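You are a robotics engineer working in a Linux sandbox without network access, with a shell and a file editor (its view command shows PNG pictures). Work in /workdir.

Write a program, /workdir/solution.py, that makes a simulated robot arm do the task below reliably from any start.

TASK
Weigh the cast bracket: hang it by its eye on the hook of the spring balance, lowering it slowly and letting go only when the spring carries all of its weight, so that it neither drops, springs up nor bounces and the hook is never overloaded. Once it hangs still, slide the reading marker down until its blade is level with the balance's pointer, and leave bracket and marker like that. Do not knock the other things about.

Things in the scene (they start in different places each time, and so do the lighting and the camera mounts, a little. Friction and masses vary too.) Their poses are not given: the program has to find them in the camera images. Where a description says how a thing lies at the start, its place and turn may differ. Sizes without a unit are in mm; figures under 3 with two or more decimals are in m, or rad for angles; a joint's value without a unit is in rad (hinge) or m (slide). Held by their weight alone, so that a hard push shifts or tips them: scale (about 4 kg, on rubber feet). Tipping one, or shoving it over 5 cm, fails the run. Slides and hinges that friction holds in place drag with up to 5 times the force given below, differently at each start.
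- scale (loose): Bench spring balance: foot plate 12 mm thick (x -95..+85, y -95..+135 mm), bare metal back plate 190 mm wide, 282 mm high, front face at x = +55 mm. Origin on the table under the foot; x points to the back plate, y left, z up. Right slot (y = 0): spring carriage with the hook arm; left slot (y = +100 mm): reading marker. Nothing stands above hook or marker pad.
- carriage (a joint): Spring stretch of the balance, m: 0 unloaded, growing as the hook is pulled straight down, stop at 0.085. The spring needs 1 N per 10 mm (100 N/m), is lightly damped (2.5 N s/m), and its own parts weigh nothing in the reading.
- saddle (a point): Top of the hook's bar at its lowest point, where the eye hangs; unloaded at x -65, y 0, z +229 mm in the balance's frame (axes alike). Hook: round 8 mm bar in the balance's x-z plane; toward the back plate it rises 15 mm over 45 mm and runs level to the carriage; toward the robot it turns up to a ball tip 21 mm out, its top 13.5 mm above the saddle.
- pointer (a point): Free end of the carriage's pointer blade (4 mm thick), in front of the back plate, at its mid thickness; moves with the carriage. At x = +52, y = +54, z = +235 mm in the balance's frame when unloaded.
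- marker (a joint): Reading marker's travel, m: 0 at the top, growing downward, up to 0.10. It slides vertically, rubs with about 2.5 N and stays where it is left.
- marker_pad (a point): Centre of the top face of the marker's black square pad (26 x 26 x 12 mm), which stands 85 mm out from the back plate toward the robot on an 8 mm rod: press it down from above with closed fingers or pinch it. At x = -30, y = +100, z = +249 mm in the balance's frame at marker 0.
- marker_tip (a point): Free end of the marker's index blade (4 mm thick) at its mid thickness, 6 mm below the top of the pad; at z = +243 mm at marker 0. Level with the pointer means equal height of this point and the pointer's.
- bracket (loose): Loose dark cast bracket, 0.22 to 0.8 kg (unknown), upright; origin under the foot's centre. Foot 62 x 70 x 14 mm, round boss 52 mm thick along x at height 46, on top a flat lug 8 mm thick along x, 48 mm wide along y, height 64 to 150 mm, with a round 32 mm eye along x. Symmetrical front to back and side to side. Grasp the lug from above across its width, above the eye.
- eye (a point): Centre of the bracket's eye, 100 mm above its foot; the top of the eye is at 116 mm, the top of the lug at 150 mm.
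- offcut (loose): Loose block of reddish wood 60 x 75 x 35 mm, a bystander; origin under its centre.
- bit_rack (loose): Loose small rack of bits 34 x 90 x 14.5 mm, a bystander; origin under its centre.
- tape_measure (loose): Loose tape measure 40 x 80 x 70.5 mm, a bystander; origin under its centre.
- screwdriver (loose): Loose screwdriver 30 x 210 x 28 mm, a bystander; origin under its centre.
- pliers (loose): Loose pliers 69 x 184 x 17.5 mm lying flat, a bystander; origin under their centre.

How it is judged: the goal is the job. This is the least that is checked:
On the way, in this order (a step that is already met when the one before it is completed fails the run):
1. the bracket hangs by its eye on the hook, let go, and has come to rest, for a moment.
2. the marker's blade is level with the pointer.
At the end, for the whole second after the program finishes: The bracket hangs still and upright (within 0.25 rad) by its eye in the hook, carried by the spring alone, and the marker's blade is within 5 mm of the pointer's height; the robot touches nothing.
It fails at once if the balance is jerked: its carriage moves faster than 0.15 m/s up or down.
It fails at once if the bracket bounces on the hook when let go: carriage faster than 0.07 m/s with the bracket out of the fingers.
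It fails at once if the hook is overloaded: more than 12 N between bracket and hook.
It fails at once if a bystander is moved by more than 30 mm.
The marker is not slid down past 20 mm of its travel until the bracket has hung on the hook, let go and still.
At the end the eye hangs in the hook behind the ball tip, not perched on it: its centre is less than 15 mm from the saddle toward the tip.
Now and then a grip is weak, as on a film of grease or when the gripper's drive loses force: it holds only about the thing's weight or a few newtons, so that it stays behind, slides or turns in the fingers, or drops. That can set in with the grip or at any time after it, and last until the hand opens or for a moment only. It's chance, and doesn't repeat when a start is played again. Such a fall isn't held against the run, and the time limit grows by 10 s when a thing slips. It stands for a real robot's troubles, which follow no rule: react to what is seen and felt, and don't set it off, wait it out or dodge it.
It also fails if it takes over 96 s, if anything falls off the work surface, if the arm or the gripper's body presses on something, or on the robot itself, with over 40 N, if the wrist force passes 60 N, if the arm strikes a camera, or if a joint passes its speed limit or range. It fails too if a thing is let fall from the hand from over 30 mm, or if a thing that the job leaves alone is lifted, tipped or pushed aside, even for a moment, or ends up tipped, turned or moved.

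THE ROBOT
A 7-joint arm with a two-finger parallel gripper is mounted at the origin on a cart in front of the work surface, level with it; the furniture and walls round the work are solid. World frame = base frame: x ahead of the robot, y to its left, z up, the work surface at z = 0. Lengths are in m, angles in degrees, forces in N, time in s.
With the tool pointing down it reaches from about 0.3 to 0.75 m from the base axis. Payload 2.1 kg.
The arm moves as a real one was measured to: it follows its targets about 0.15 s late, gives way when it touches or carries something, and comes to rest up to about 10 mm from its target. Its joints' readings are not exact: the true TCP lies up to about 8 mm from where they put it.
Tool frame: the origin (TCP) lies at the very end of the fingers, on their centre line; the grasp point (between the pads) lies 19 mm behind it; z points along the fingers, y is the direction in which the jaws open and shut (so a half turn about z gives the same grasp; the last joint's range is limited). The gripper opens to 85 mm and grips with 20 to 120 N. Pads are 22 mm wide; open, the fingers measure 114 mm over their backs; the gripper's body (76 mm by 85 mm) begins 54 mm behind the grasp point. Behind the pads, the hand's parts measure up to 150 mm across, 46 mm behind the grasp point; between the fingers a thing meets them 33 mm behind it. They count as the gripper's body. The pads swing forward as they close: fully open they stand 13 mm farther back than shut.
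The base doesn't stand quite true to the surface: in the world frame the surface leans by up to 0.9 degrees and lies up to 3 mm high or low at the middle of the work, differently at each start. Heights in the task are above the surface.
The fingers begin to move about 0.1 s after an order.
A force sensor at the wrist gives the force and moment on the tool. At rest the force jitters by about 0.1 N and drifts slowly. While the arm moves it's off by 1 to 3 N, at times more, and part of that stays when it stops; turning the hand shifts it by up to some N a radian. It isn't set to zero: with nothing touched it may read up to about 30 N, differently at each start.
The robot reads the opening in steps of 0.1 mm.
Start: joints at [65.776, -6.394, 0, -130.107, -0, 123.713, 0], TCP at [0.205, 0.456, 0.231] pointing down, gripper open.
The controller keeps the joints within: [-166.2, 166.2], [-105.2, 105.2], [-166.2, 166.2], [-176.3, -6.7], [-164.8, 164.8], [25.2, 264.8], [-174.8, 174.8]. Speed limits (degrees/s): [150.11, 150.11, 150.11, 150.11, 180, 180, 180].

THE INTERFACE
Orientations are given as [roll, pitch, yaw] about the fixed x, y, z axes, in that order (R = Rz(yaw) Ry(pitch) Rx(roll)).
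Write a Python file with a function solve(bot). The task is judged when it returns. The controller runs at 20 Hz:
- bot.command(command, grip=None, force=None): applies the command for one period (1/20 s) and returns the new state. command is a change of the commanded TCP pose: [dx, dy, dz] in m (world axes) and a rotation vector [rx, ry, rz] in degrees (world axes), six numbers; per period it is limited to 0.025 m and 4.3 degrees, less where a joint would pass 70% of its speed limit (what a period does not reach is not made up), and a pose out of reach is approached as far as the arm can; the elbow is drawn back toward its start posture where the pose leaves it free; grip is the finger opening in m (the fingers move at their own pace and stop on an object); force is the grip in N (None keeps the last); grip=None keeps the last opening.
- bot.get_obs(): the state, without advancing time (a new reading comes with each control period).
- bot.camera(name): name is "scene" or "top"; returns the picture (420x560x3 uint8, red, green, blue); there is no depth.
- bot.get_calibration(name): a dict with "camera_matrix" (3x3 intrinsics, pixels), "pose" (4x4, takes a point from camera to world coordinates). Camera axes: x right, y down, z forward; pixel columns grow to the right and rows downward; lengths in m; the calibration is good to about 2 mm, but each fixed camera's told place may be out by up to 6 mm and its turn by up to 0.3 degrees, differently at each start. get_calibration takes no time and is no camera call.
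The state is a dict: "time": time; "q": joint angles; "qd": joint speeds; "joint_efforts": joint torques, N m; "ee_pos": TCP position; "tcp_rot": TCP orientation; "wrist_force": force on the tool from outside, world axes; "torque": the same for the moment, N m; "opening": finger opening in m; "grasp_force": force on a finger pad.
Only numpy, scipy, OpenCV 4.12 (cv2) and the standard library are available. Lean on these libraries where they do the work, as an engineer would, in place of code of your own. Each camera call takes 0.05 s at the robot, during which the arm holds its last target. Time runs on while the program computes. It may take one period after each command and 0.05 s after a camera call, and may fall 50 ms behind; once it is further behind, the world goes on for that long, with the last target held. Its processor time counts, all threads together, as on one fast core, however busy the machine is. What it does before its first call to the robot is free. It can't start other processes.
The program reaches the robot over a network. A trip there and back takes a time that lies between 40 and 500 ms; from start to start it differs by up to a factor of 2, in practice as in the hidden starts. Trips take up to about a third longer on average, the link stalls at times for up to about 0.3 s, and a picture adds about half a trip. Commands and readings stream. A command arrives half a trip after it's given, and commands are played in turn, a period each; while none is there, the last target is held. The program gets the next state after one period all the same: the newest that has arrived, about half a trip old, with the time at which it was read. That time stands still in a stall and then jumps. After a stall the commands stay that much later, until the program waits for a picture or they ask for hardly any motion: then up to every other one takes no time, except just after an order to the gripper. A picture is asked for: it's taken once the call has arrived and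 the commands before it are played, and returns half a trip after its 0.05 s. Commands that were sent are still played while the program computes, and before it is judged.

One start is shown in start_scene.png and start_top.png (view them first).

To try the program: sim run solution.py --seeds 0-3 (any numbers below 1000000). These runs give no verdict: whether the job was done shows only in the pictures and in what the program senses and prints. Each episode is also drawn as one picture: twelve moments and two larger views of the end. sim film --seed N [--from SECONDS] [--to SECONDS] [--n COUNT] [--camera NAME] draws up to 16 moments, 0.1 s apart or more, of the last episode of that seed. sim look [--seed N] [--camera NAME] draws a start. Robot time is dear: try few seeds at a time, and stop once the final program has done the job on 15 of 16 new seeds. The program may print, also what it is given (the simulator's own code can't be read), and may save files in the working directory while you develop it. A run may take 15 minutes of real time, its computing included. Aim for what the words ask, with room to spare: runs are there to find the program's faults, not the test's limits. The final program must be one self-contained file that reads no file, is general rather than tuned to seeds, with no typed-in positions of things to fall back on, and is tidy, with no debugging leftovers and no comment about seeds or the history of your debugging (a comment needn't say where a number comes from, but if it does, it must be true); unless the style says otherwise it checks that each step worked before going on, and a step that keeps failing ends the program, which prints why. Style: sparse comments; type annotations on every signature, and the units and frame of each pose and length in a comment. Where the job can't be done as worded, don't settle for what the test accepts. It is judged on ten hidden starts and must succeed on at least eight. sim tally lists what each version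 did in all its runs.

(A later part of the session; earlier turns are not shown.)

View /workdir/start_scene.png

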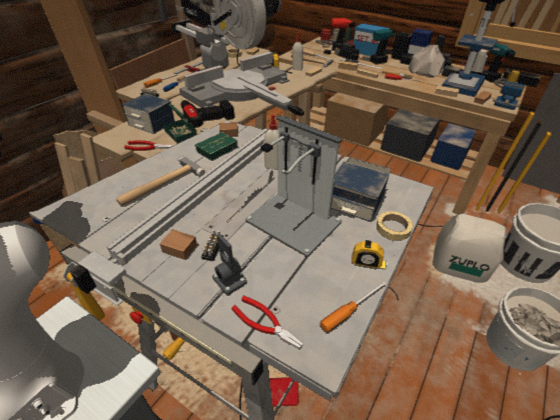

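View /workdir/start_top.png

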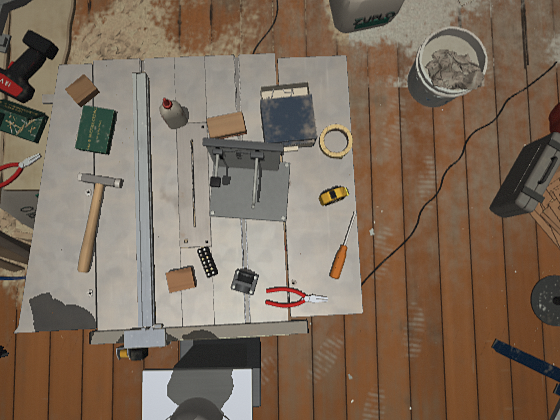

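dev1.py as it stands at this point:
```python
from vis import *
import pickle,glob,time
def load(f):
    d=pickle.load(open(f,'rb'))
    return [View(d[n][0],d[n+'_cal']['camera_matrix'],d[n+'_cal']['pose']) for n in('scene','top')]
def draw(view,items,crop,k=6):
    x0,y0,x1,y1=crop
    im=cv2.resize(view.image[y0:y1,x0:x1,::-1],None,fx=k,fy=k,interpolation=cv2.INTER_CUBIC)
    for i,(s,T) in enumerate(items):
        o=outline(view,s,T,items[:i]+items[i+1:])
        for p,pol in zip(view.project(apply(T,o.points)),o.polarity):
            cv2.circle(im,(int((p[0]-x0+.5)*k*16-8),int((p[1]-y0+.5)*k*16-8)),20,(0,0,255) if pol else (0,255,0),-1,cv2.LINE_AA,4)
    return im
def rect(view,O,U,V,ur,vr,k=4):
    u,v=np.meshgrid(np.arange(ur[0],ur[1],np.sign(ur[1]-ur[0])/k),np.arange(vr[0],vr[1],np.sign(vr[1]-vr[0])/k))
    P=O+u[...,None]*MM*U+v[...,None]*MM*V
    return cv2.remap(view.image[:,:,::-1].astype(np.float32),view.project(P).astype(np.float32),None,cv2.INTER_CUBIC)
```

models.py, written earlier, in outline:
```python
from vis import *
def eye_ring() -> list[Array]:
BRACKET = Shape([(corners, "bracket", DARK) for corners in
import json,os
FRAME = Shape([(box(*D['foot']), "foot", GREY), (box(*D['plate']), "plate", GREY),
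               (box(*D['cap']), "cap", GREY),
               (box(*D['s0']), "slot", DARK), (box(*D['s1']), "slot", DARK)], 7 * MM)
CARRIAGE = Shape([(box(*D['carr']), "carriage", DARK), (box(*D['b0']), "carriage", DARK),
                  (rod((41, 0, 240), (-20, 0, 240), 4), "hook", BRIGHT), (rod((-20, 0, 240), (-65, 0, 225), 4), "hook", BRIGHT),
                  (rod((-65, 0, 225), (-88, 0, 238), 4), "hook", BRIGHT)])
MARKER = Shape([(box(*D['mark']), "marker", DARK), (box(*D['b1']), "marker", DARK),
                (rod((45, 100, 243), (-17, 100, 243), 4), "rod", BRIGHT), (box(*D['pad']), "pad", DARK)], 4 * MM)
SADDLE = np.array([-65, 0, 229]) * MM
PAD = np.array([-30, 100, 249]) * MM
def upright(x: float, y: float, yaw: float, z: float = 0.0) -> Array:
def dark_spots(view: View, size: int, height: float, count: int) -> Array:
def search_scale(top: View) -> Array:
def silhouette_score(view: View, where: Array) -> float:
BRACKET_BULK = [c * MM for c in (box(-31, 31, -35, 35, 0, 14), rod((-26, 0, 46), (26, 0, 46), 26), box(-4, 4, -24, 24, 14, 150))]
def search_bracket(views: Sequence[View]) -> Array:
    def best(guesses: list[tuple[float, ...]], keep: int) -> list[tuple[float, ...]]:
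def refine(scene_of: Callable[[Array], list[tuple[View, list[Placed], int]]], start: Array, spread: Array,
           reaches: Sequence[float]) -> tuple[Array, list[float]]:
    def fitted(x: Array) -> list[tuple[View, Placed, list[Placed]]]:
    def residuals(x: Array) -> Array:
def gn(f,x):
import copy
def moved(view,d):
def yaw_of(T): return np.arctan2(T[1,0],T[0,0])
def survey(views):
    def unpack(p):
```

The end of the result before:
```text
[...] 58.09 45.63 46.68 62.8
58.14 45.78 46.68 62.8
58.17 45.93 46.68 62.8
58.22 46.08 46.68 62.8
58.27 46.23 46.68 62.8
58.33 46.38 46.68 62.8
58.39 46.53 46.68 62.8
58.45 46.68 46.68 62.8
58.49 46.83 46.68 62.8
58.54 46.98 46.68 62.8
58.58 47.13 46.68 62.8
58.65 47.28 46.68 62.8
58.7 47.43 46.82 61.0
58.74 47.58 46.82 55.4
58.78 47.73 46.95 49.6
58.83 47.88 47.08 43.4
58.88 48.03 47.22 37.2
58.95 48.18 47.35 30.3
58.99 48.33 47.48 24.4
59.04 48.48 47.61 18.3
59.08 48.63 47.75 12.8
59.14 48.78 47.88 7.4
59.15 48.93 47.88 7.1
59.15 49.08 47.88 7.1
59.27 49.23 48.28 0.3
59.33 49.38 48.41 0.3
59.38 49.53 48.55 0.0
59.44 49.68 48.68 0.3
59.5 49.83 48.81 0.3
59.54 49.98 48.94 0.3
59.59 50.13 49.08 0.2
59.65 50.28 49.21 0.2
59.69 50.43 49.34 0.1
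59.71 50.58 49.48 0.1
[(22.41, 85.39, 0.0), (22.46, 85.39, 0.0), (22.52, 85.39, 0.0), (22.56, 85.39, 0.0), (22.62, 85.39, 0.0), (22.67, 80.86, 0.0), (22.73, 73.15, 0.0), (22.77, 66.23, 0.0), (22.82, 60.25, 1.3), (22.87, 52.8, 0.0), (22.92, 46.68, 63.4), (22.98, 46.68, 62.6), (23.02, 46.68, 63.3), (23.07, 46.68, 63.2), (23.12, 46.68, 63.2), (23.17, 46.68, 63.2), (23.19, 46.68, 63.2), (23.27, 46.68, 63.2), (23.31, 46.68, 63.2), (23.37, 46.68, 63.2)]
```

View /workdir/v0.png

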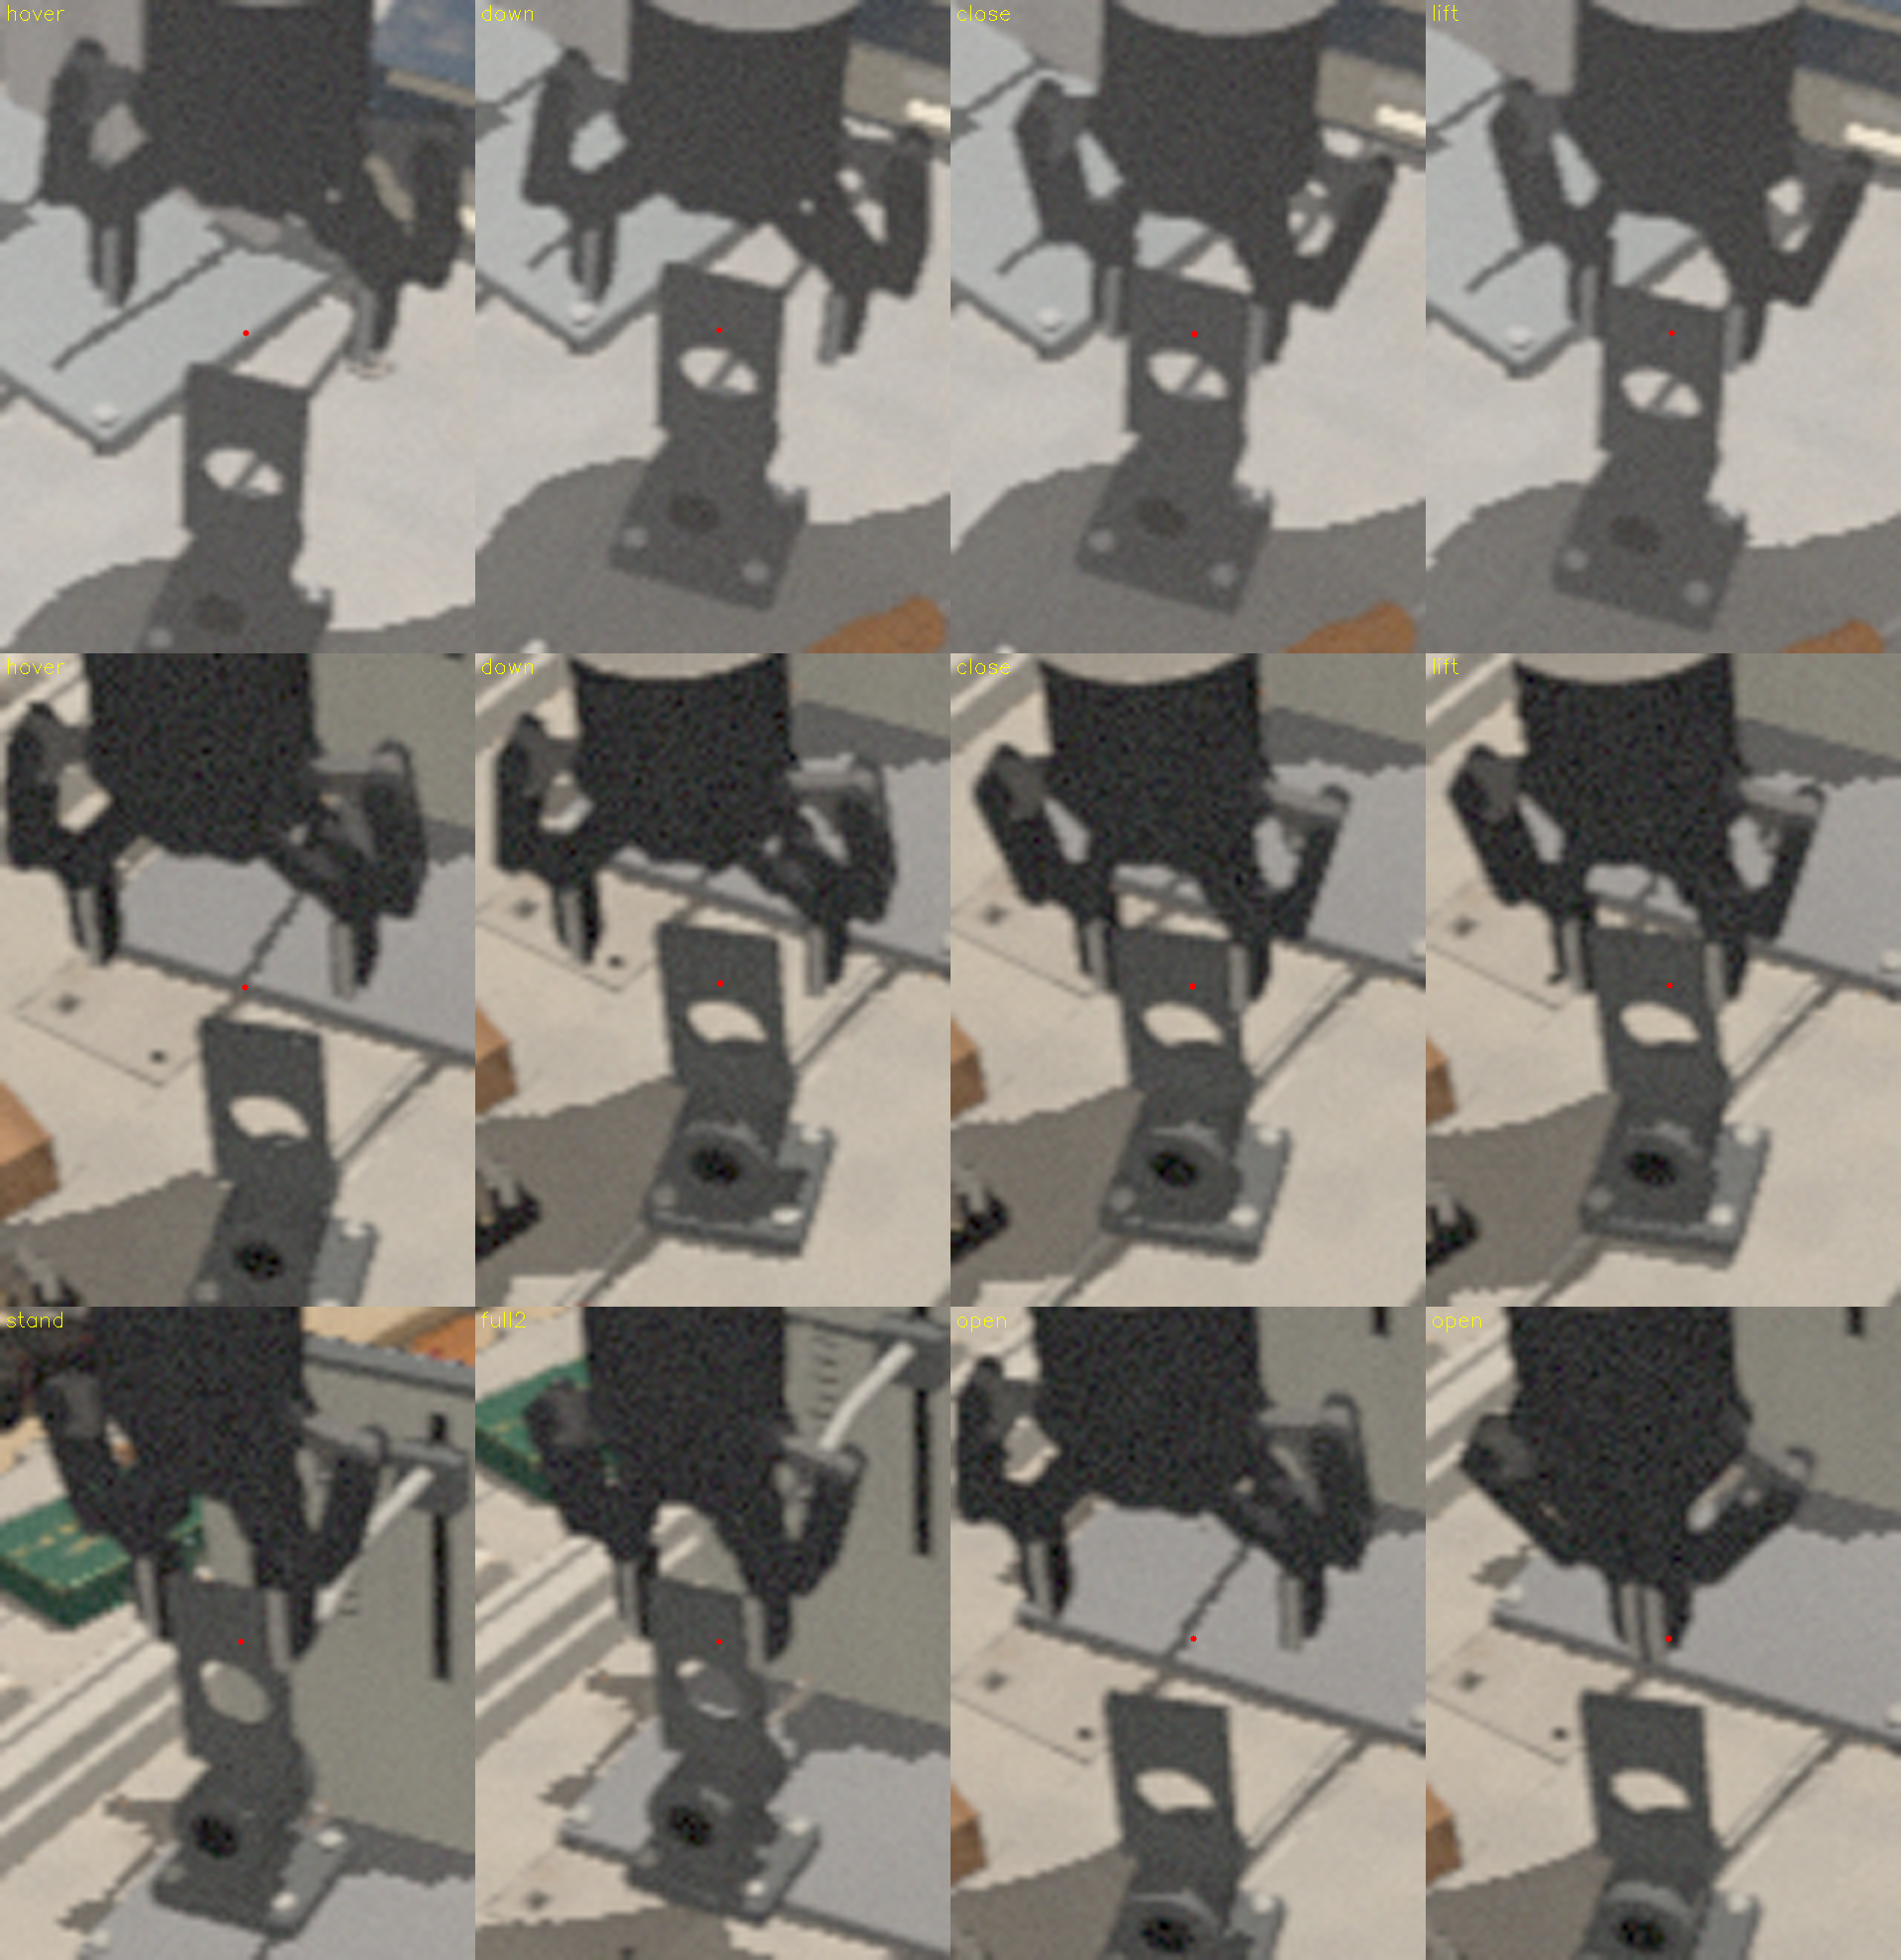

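```bash
cd /workdir; cat >> models.py <<'E'

def slab(points: Sequence[Sequence[float]], half_width: float, radius: float = 0.0) -> Array:
    """Corners of a y-z polygon, grown by `radius`, extruded to both sides along x."""
    angle = np.arange(8) * np.pi / 4 + np.pi / 8
    grown = (np.array(points)[:, None] + radius * np.c_[np.cos(angle), np.sin(angle)]).reshape(-1, 2)
    return np.vstack([np.c_[np.full(len(grown), x), grown] for x in (-half_width, half_width)])

HP=dict(cw=13.5,cr=6.,fw=11.,ft=14.5,sw=19.,sr=5.5,br=37.5,bx=30.,by=40.,bz=-88.,dw=9.,fr=6.)
def hand_shape(opening: float, **kw) -> Shape:
    """The gripper at an opening (m), in the tool frame."""
    h={**HP,**kw}
    gap = opening / MM / 2
    turn = np.exp(1j * (np.arccos((gap - 5.7) / 57.5) - np.arctan2(44, 37)))
    root, drive = 13.2 - 101.7j, 30.6 - 107.7j
    knuckle, elbow = root + (37 + 44j) * turn, drive + (31.5 - 3.8j) * turn
    heel, tip = knuckle + (18 - 6.5j), knuckle.imag + 44.5
    root, drive, knuckle, elbow, heel = ((p.real, p.imag) for p in (root, drive, knuckle, elbow, heel))
    finger = [(slab([elbow, heel], h['cw'], h['cr']), "hand", DARK), (slab([drive, elbow], h['dw'], 6), "hand", DARK),
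              (slab([root, knuckle], h['sw'], h['sr']), "hand", DARK), (slab([knuckle, heel], h['cw'], h['fr']), "hand", DARK),
              (slab([(gap + 7, tip - 44), (gap + h['ft'], tip - 44), (gap + h['ft'], tip - 18), (gap + 10, tip), (gap + 7, tip)], h['fw']), "hand", DARK),
              (box(-11, 11, gap, gap + 7, tip - 37.5, tip), "fingertip", GREY)]
    body = [(rod((0, 0, -172), (0, 0, -125), h['br'], 16), "hand", DARK), (box(-h['bx'], h['bx'], -h['by'], h['by'], -130, -103), "hand", DARK),
            (box(-h['bx'], h['bx'], -20, 20, -110, h['bz']), "hand", DARK)]
    return Shape(body + finger + [(corners * (1, -1, 1), part, tone) for corners, part, tone in finger], 6 * MM)

def tcp(st):
    return pose(st['ee_pos'],Rotation.from_euler('xyz',st['tcp_rot'],degrees=True).as_rotvec())
E
cat > dev5.py <<'E'
from dev1 import *
from models import *
np.set_printoptions(precision=2,suppress=True,linewidth=200)
rows=[];data=[]
for f in sorted(glob.glob('data/e_*')):
    d=pickle.load(open(f,'rb')); ims=[]
    for n,im,st,tag in d['pics']:
        if n!='scene': continue
        v=View(im,*d['v'][0][1:]); x,y=v.project(st['ee_pos']).astype(int)
        t=time.time(); H=hand_shape(st['opening']); T=tcp(st); t1=time.time()
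        p,q=refine(lambda p:[(v,[(H,pose(p)@T)],1)],np.zeros(3),np.ones(3)*.004,(5,3,2,1.5))
        print(tag,p*1e3,q,t1-t,time.time()-t1); data.append((v,st,pose(p)@T))
        c=draw(v,[(H,pose(p)@T)],(x-40,y-75,x+40,y+15)); ims.append((255*(c/255)**.7).astype(np.uint8))
    rows.append(ims)
a,b=rows
cv2.imwrite('v0.png',np.vstack([np.hstack(a[:4]),np.hstack(b[:4]),np.hstack(b[4:8])]))
pickle.dump(data,open('hand.pkl','wb'))
E
OMP_NUM_THREADS=1 python3 dev5.py
```

View /workdir/v0.png

```text
hover [ 0.6   0.98 -5.52] [0.5808080808080808] 0.01812744140625 0.014371395111083984
down [-0.16  1.32 -5.13] [0.5979381443298969] 0.01877570152282715 0.012265205383300781
close [-1.57 -0.28 -3.8 ] [0.5198019801980198] 0.018041133880615234 0.011961221694946289
lift [-2.3  -0.36 -3.79] [0.5870646766169154] 0.01786637306213379 0.011662960052490234
stand [ 0.32 -2.36 -3.42] [0.518796992481203] 0.018135547637939453 0.011658430099487305
full2 [-0.49 -2.4  -3.66] [0.5075757575757576] 0.018587112426757812 0.0117340087890625
open [ 0.57  0.73 -6.11] [0.5221674876847291] 0.018375635147094727 0.012160539627075195
open [-2.37 -1.33 -3.75] [0.5432098765432098] 0.018549680709838867 0.012102127075195312
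hover [ 0.36  5.56 -5.16] [0.5759162303664922] 0.018262386322021484 0.012018203735351562
down [-0.35  5.4  -4.45] [0.6084656084656085] 0.018324613571166992 0.012043476104736328
close [-1.62  3.64 -2.7 ] [0.5721153846153846] 0.018149614334106445 0.012299776077270508
lift [-1.58  3.8  -2.61] [0.5625] 0.0180513858795166 0.01209259033203125
stand [-2.35  1.69 -2.12] [0.5459459459459459] 0.017993688583374023 0.01182413101196289
full2 [-1.99  2.37 -2.14] [0.5300546448087432] 0.01814866065979004 0.01190185546875
open [ 0.31  5.34 -4.95] [0.5759162303664922] 0.018111705780029297 0.011743783950805664
open [-1.67  2.64 -3.1 ] [0.5454545454545454] 0.017963409423828125 0.011695384979248047
```

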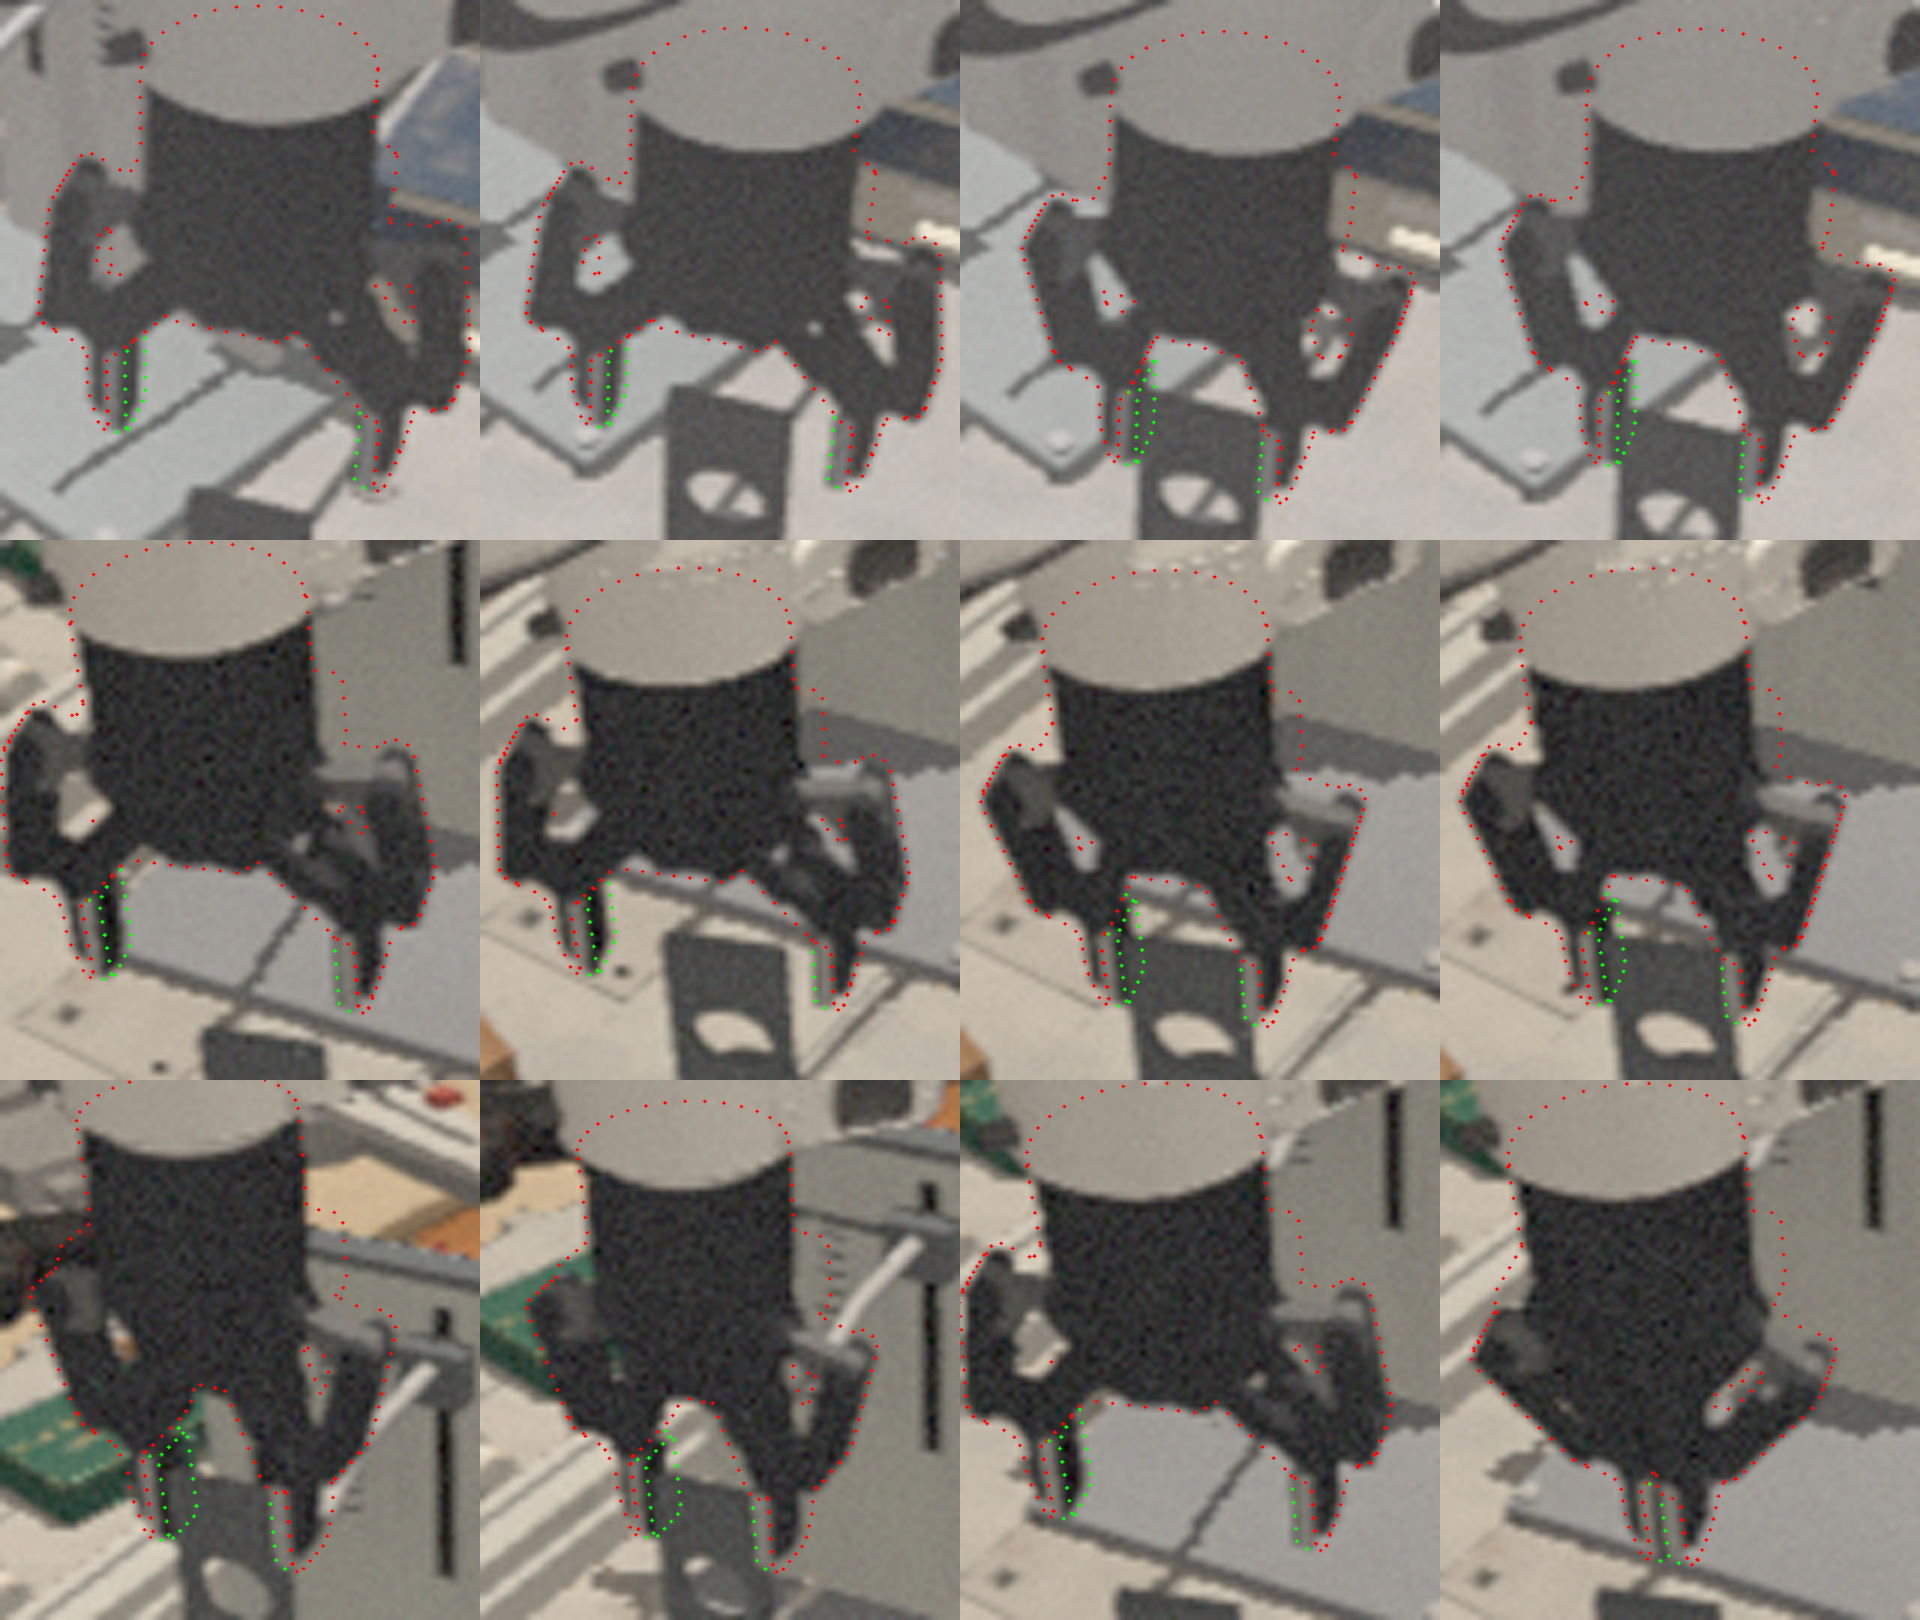

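```bash
cd /workdir; python3 - <<'E'
s=open('models.py').read()
s=s.replace("br=37.5,bx=30.,by=40.,bz=-88.,dw=9.,fr=6.)","br=37.5,bx=28.,by=30.,bz=-88.,dw=9.,fr=6.,flz=-168.,flr=40.,lz=0.,cz=-115.,bw=18.,tl=0.,hy=18.,hz=-6.5,ey=31.5,ez=-3.8,t0=10.)")
s=s.replace("13.2 - 101.7j, 30.6 - 107.7j","13.2 - 101.7j + 1j*h['lz'], 30.6 - 107.7j + 1j*h['lz']").replace("knuckle.imag + 44.5","knuckle.imag + 44.5 - h['lz']").replace("(18 - 6.5j)","(h['hy']+1j*h['hz'])").replace("(31.5 - 3.8j)","(h['ey']+1j*h['ez'])").replace("(gap + 10, tip)","(gap + h['t0'], tip)")
s=s.replace("""[(rod((0, 0, -172), (0, 0, -125), h['br'], 16), "hand", DARK), (box(-h['bx'], h['bx'], -h['by'], h['by'], -130, -103), "hand", DARK),
            (box(-h['bx'], h['bx'], -20, 20, -110, h['bz']), "hand", DARK)]""","""[(rod((0, 0, h['flz']), (0, 0, h['cz']), h['br'], 16), "hand", DARK), (rod((0, 0, -260), (0, 0, h['flz']), h['flr'], 24), "", GREY),
            (np.vstack([box(-h['bx'], h['bx'], -h['by'], h['by'], -125, -110),box(-h['bx'], h['bx'], -h['bw'], h['bw'], -110, h['bz'])]), "hand", DARK)]""")
s=s.replace("gap + 7, tip - 37.5, tip), \"fingertip\", GREY)","gap + 7, tip - 37.5, tip), \"hand\", DARK)")
open('models.py','w').write(s)
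E
cat > dev6.py <<'E'
from dev1 import *
from models import *
import models
np.set_printoptions(precision=2,suppress=True,linewidth=200)
data=pickle.load(open('hand.pkl','rb'))
ep=[0]*8+[1]*8; off=np.zeros((2,3))
def shapes(h):
    c={}
    for v,st,_ in data:
        k=round(st['opening'],3)
        if k not in c: c[k]=hand_shape(max(st['opening'],0),**h)
    return [c[round(st['opening'],3)] for v,st,_ in data]
def fitoff(h):
    H=shapes(h)
    for e in (0,1):
        idx=[i for i in range(16) if ep[i]==e]
        off[e],q=refine(lambda p:[(data[i][0],[(H[i],pose(p)@tcp(data[i][1]))],1) for i in idx],off[e],np.ones(3)*.004,(3,2,1.5))
    print(off*1e3,np.mean(q))
def score(h):
    s=[]
    for H,e,(v,st,_) in zip(shapes(h),ep,data):
        T=pose(off[e])@tcp(st); o=outline(v,H,T); k=o.polarity!=0; m=match(v,o,T,2.5); r=m.misfit(v,T)
        s.append((m.weights*np.exp(-r**2/(2*.6**2)))[k].mean())
    return np.mean(s)
h=dict(HP)
for it,stp in enumerate((2,2,1,1,.5)):
    fitoff(h); b=score(h)
    for k in h:
        if k in('tl','fw'): continue
        for sg in (1,-1):
            while True:
                h2={**h,k:h[k]+sg*stp}
                try: c=score(h2)
                except Exception: break
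                if c>b+5e-4 and abs(h2[k]-HP[k])<=10: h,b=h2,c
                else: break
    print(b,h)
json.dump(h,open('hp.json','w'))
E
sed -i "s/^def hand_shape/if os.path.exists('hp.json'): HP=json.load(open('hp.json'))\ndef hand_shape/" models.py
export OMP_NUM_THREADS=1; time python3 dev6.py; python3 dev5.py
```

View /workdir/v0.png

```text
[[ 1.15  0.51 -4.62]
 [ 1.49  6.05 -5.82]] 0.4984324075943679
0.5332369879901209 {'cw': 13.5, 'cr': 6.0, 'fw': 11.0, 'ft': 12.5, 'sw': 17.0, 'sr': 5.5, 'br': 37.5, 'bx': 30.0, 'by': 30.0, 'bz': -88.0, 'dw': 9.0, 'fr': 6.0, 'flz': -168.0, 'flr': 44.0, 'lz': 2.0, 'cz': -115.0, 'bw': 22.0, 'tl': 0.0, 'hy': 18.0, 'hz': -6.5, 'ey': 31.5, 'ez': -3.8, 't0': 2.0}
[[ 0.8   0.81 -5.23]
 [ 1.71  6.66 -5.65]] 0.5661765473566936
0.5652202860706368 {'cw': 13.5, 'cr': 6.0, 'fw': 11.0, 'ft': 14.5, 'sw': 17.0, 'sr': 5.5, 'br': 37.5, 'bx': 30.0, 'by': 30.0, 'bz': -88.0, 'dw': 13.0, 'fr': 6.0, 'flz': -168.0, 'flr': 50.0, 'lz': 2.0, 'cz': -115.0, 'bw': 22.0, 'tl': 0.0, 'hy': 18.0, 'hz': -6.5, 'ey': 31.5, 'ez': -3.8, 't0': 2.0}
[[ 1.31  1.23 -5.74]
 [ 2.66  7.63 -7.01]] 0.5876324366524612
0.5807965494906979 {'cw': 12.5, 'cr': 6.0, 'fw': 11.0, 'ft': 13.5, 'sw': 16.0, 'sr': 5.5, 'br': 37.5, 'bx': 30.0, 'by': 30.0, 'bz': -88.0, 'dw': 12.0, 'fr': 6.0, 'flz': -168.0, 'flr': 50.0, 'lz': 2.0, 'cz': -116.0, 'bw': 22.0, 'tl': 0.0, 'hy': 18.0, 'hz': -6.5, 'ey': 32.5, 'ez': -3.8, 't0': 2.0}
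[[ 2.12  1.81 -6.76]
 [ 2.96  8.03 -7.74]] 0.6090951785969829
0.5820949631197629 {'cw': 12.5, 'cr': 6.0, 'fw': 11.0, 'ft': 13.5, 'sw': 16.0, 'sr': 5.5, 'br': 38.5, 'bx': 30.0, 'by': 31.0, 'bz': -89.0, 'dw': 12.0, 'fr': 6.0, 'flz': -168.0, 'flr': 50.0, 'lz': 2.0, 'cz': -116.0, 'bw': 22.0, 'tl': 0.0, 'hy': 18.0, 'hz': -6.5, 'ey': 32.5, 'ez': -3.8, 't0': 2.0}
[[ 1.98  1.79 -6.79]
 [ 3.03  8.32 -8.1 ]] 0.6010449292854716
0.5846325811965373 {'cw': 12.5, 'cr': 6.0, 'fw': 11.0, 'ft': 13.5, 'sw': 16.0, 'sr': 5.5, 'br': 38.5, 'bx': 30.0, 'by': 31.0, 'bz': -89.0, 'dw': 12.0, 'fr': 6.0, 'flz': -168.0, 'flr': 50.0, 'lz': 2.0, 'cz': -116.0, 'bw': 22.5, 'tl': 0.0, 'hy': 18.0, 'hz': -6.5, 'ey': 32.0, 'ez': -3.8, 't0': 2.0}
hover [-0.3   0.44 -4.41] [0.5898876404494382] 0.026955127716064453 0.01827216148376465
down [-1.12  0.8  -3.72] [0.6686046511627907] 0.02590799331665039 0.015653133392333984
close [-0.8   0.52 -4.69] [0.5885714285714285] 0.026017427444458008 0.014622211456298828
lift [-2.02 -0.09 -3.12] [0.5747126436781609] 0.026478052139282227 0.01455378532409668
stand [ 0.72 -0.66 -2.91] [0.5258620689655172] 0.02700519561767578 0.014255762100219727
full2 [-0.28 -0.76 -3.74] [0.5130434782608696] 0.02614283561706543 0.014899969100952148
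open [-0.53  0.34 -4.87] [0.6368715083798883] 0.026638269424438477 0.016091346740722656
open [-1.79 -0.56 -3.45] [0.6058394160583942] 0.027482032775878906 0.014418601989746094
hover [-0.54  5.17 -4.34] [0.6571428571428571] 0.025803327560424805 0.016761064529418945
down [-0.68  5.43 -4.06] [0.6511627906976745] 0.02637457847595215 0.014991998672485352
close [-0.63  5.07 -3.74] [0.6306818181818182] 0.02564263343811035 0.015415668487548828
lift [-0.46  5.33 -4.07] [0.6363636363636364] 0.02602863311767578 0.019594192504882812
stand [-1.55  3.2  -2.75] [0.5121951219512195] 0.027124881744384766 0.016195058822631836
full2 [-1.86  3.1  -2.09] [0.49390243902439024] 0.02769637107849121 0.016336441040039062
open [-0.5   5.   -4.39] [0.5771428571428572] 0.02749466896057129 0.018405437469482422
open [-1.1   3.71 -3.07] [0.6206896551724138] 0.028109312057495117 0.015703201293945312

real	0m41.927s
user	0m41.664s
sys	0m0.175s
```

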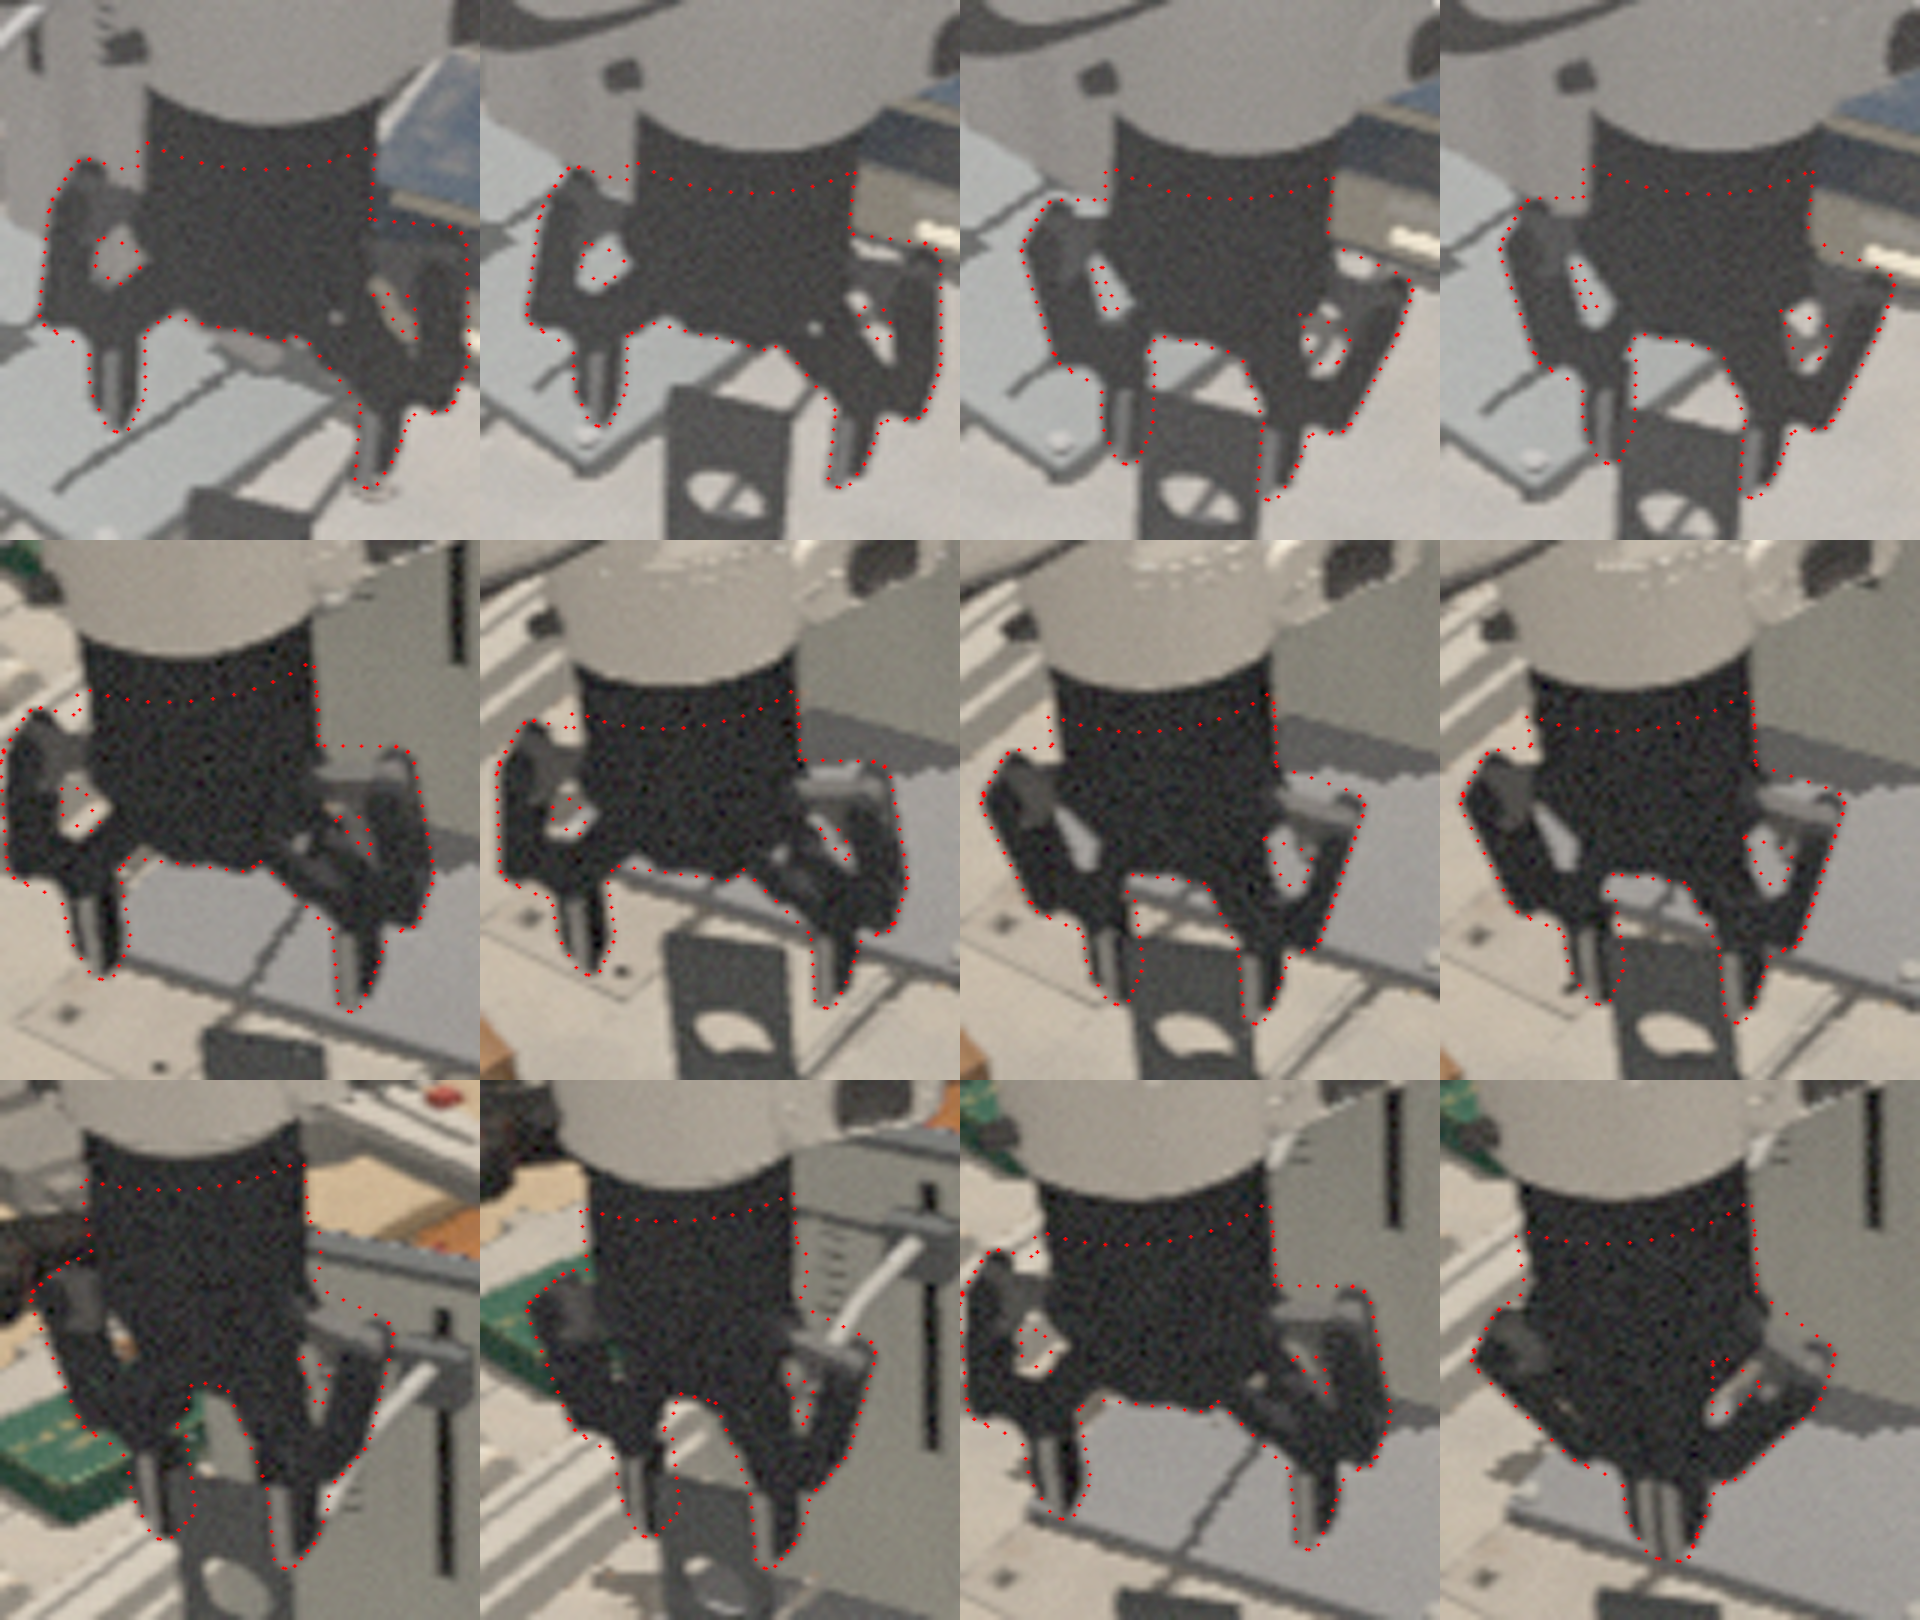

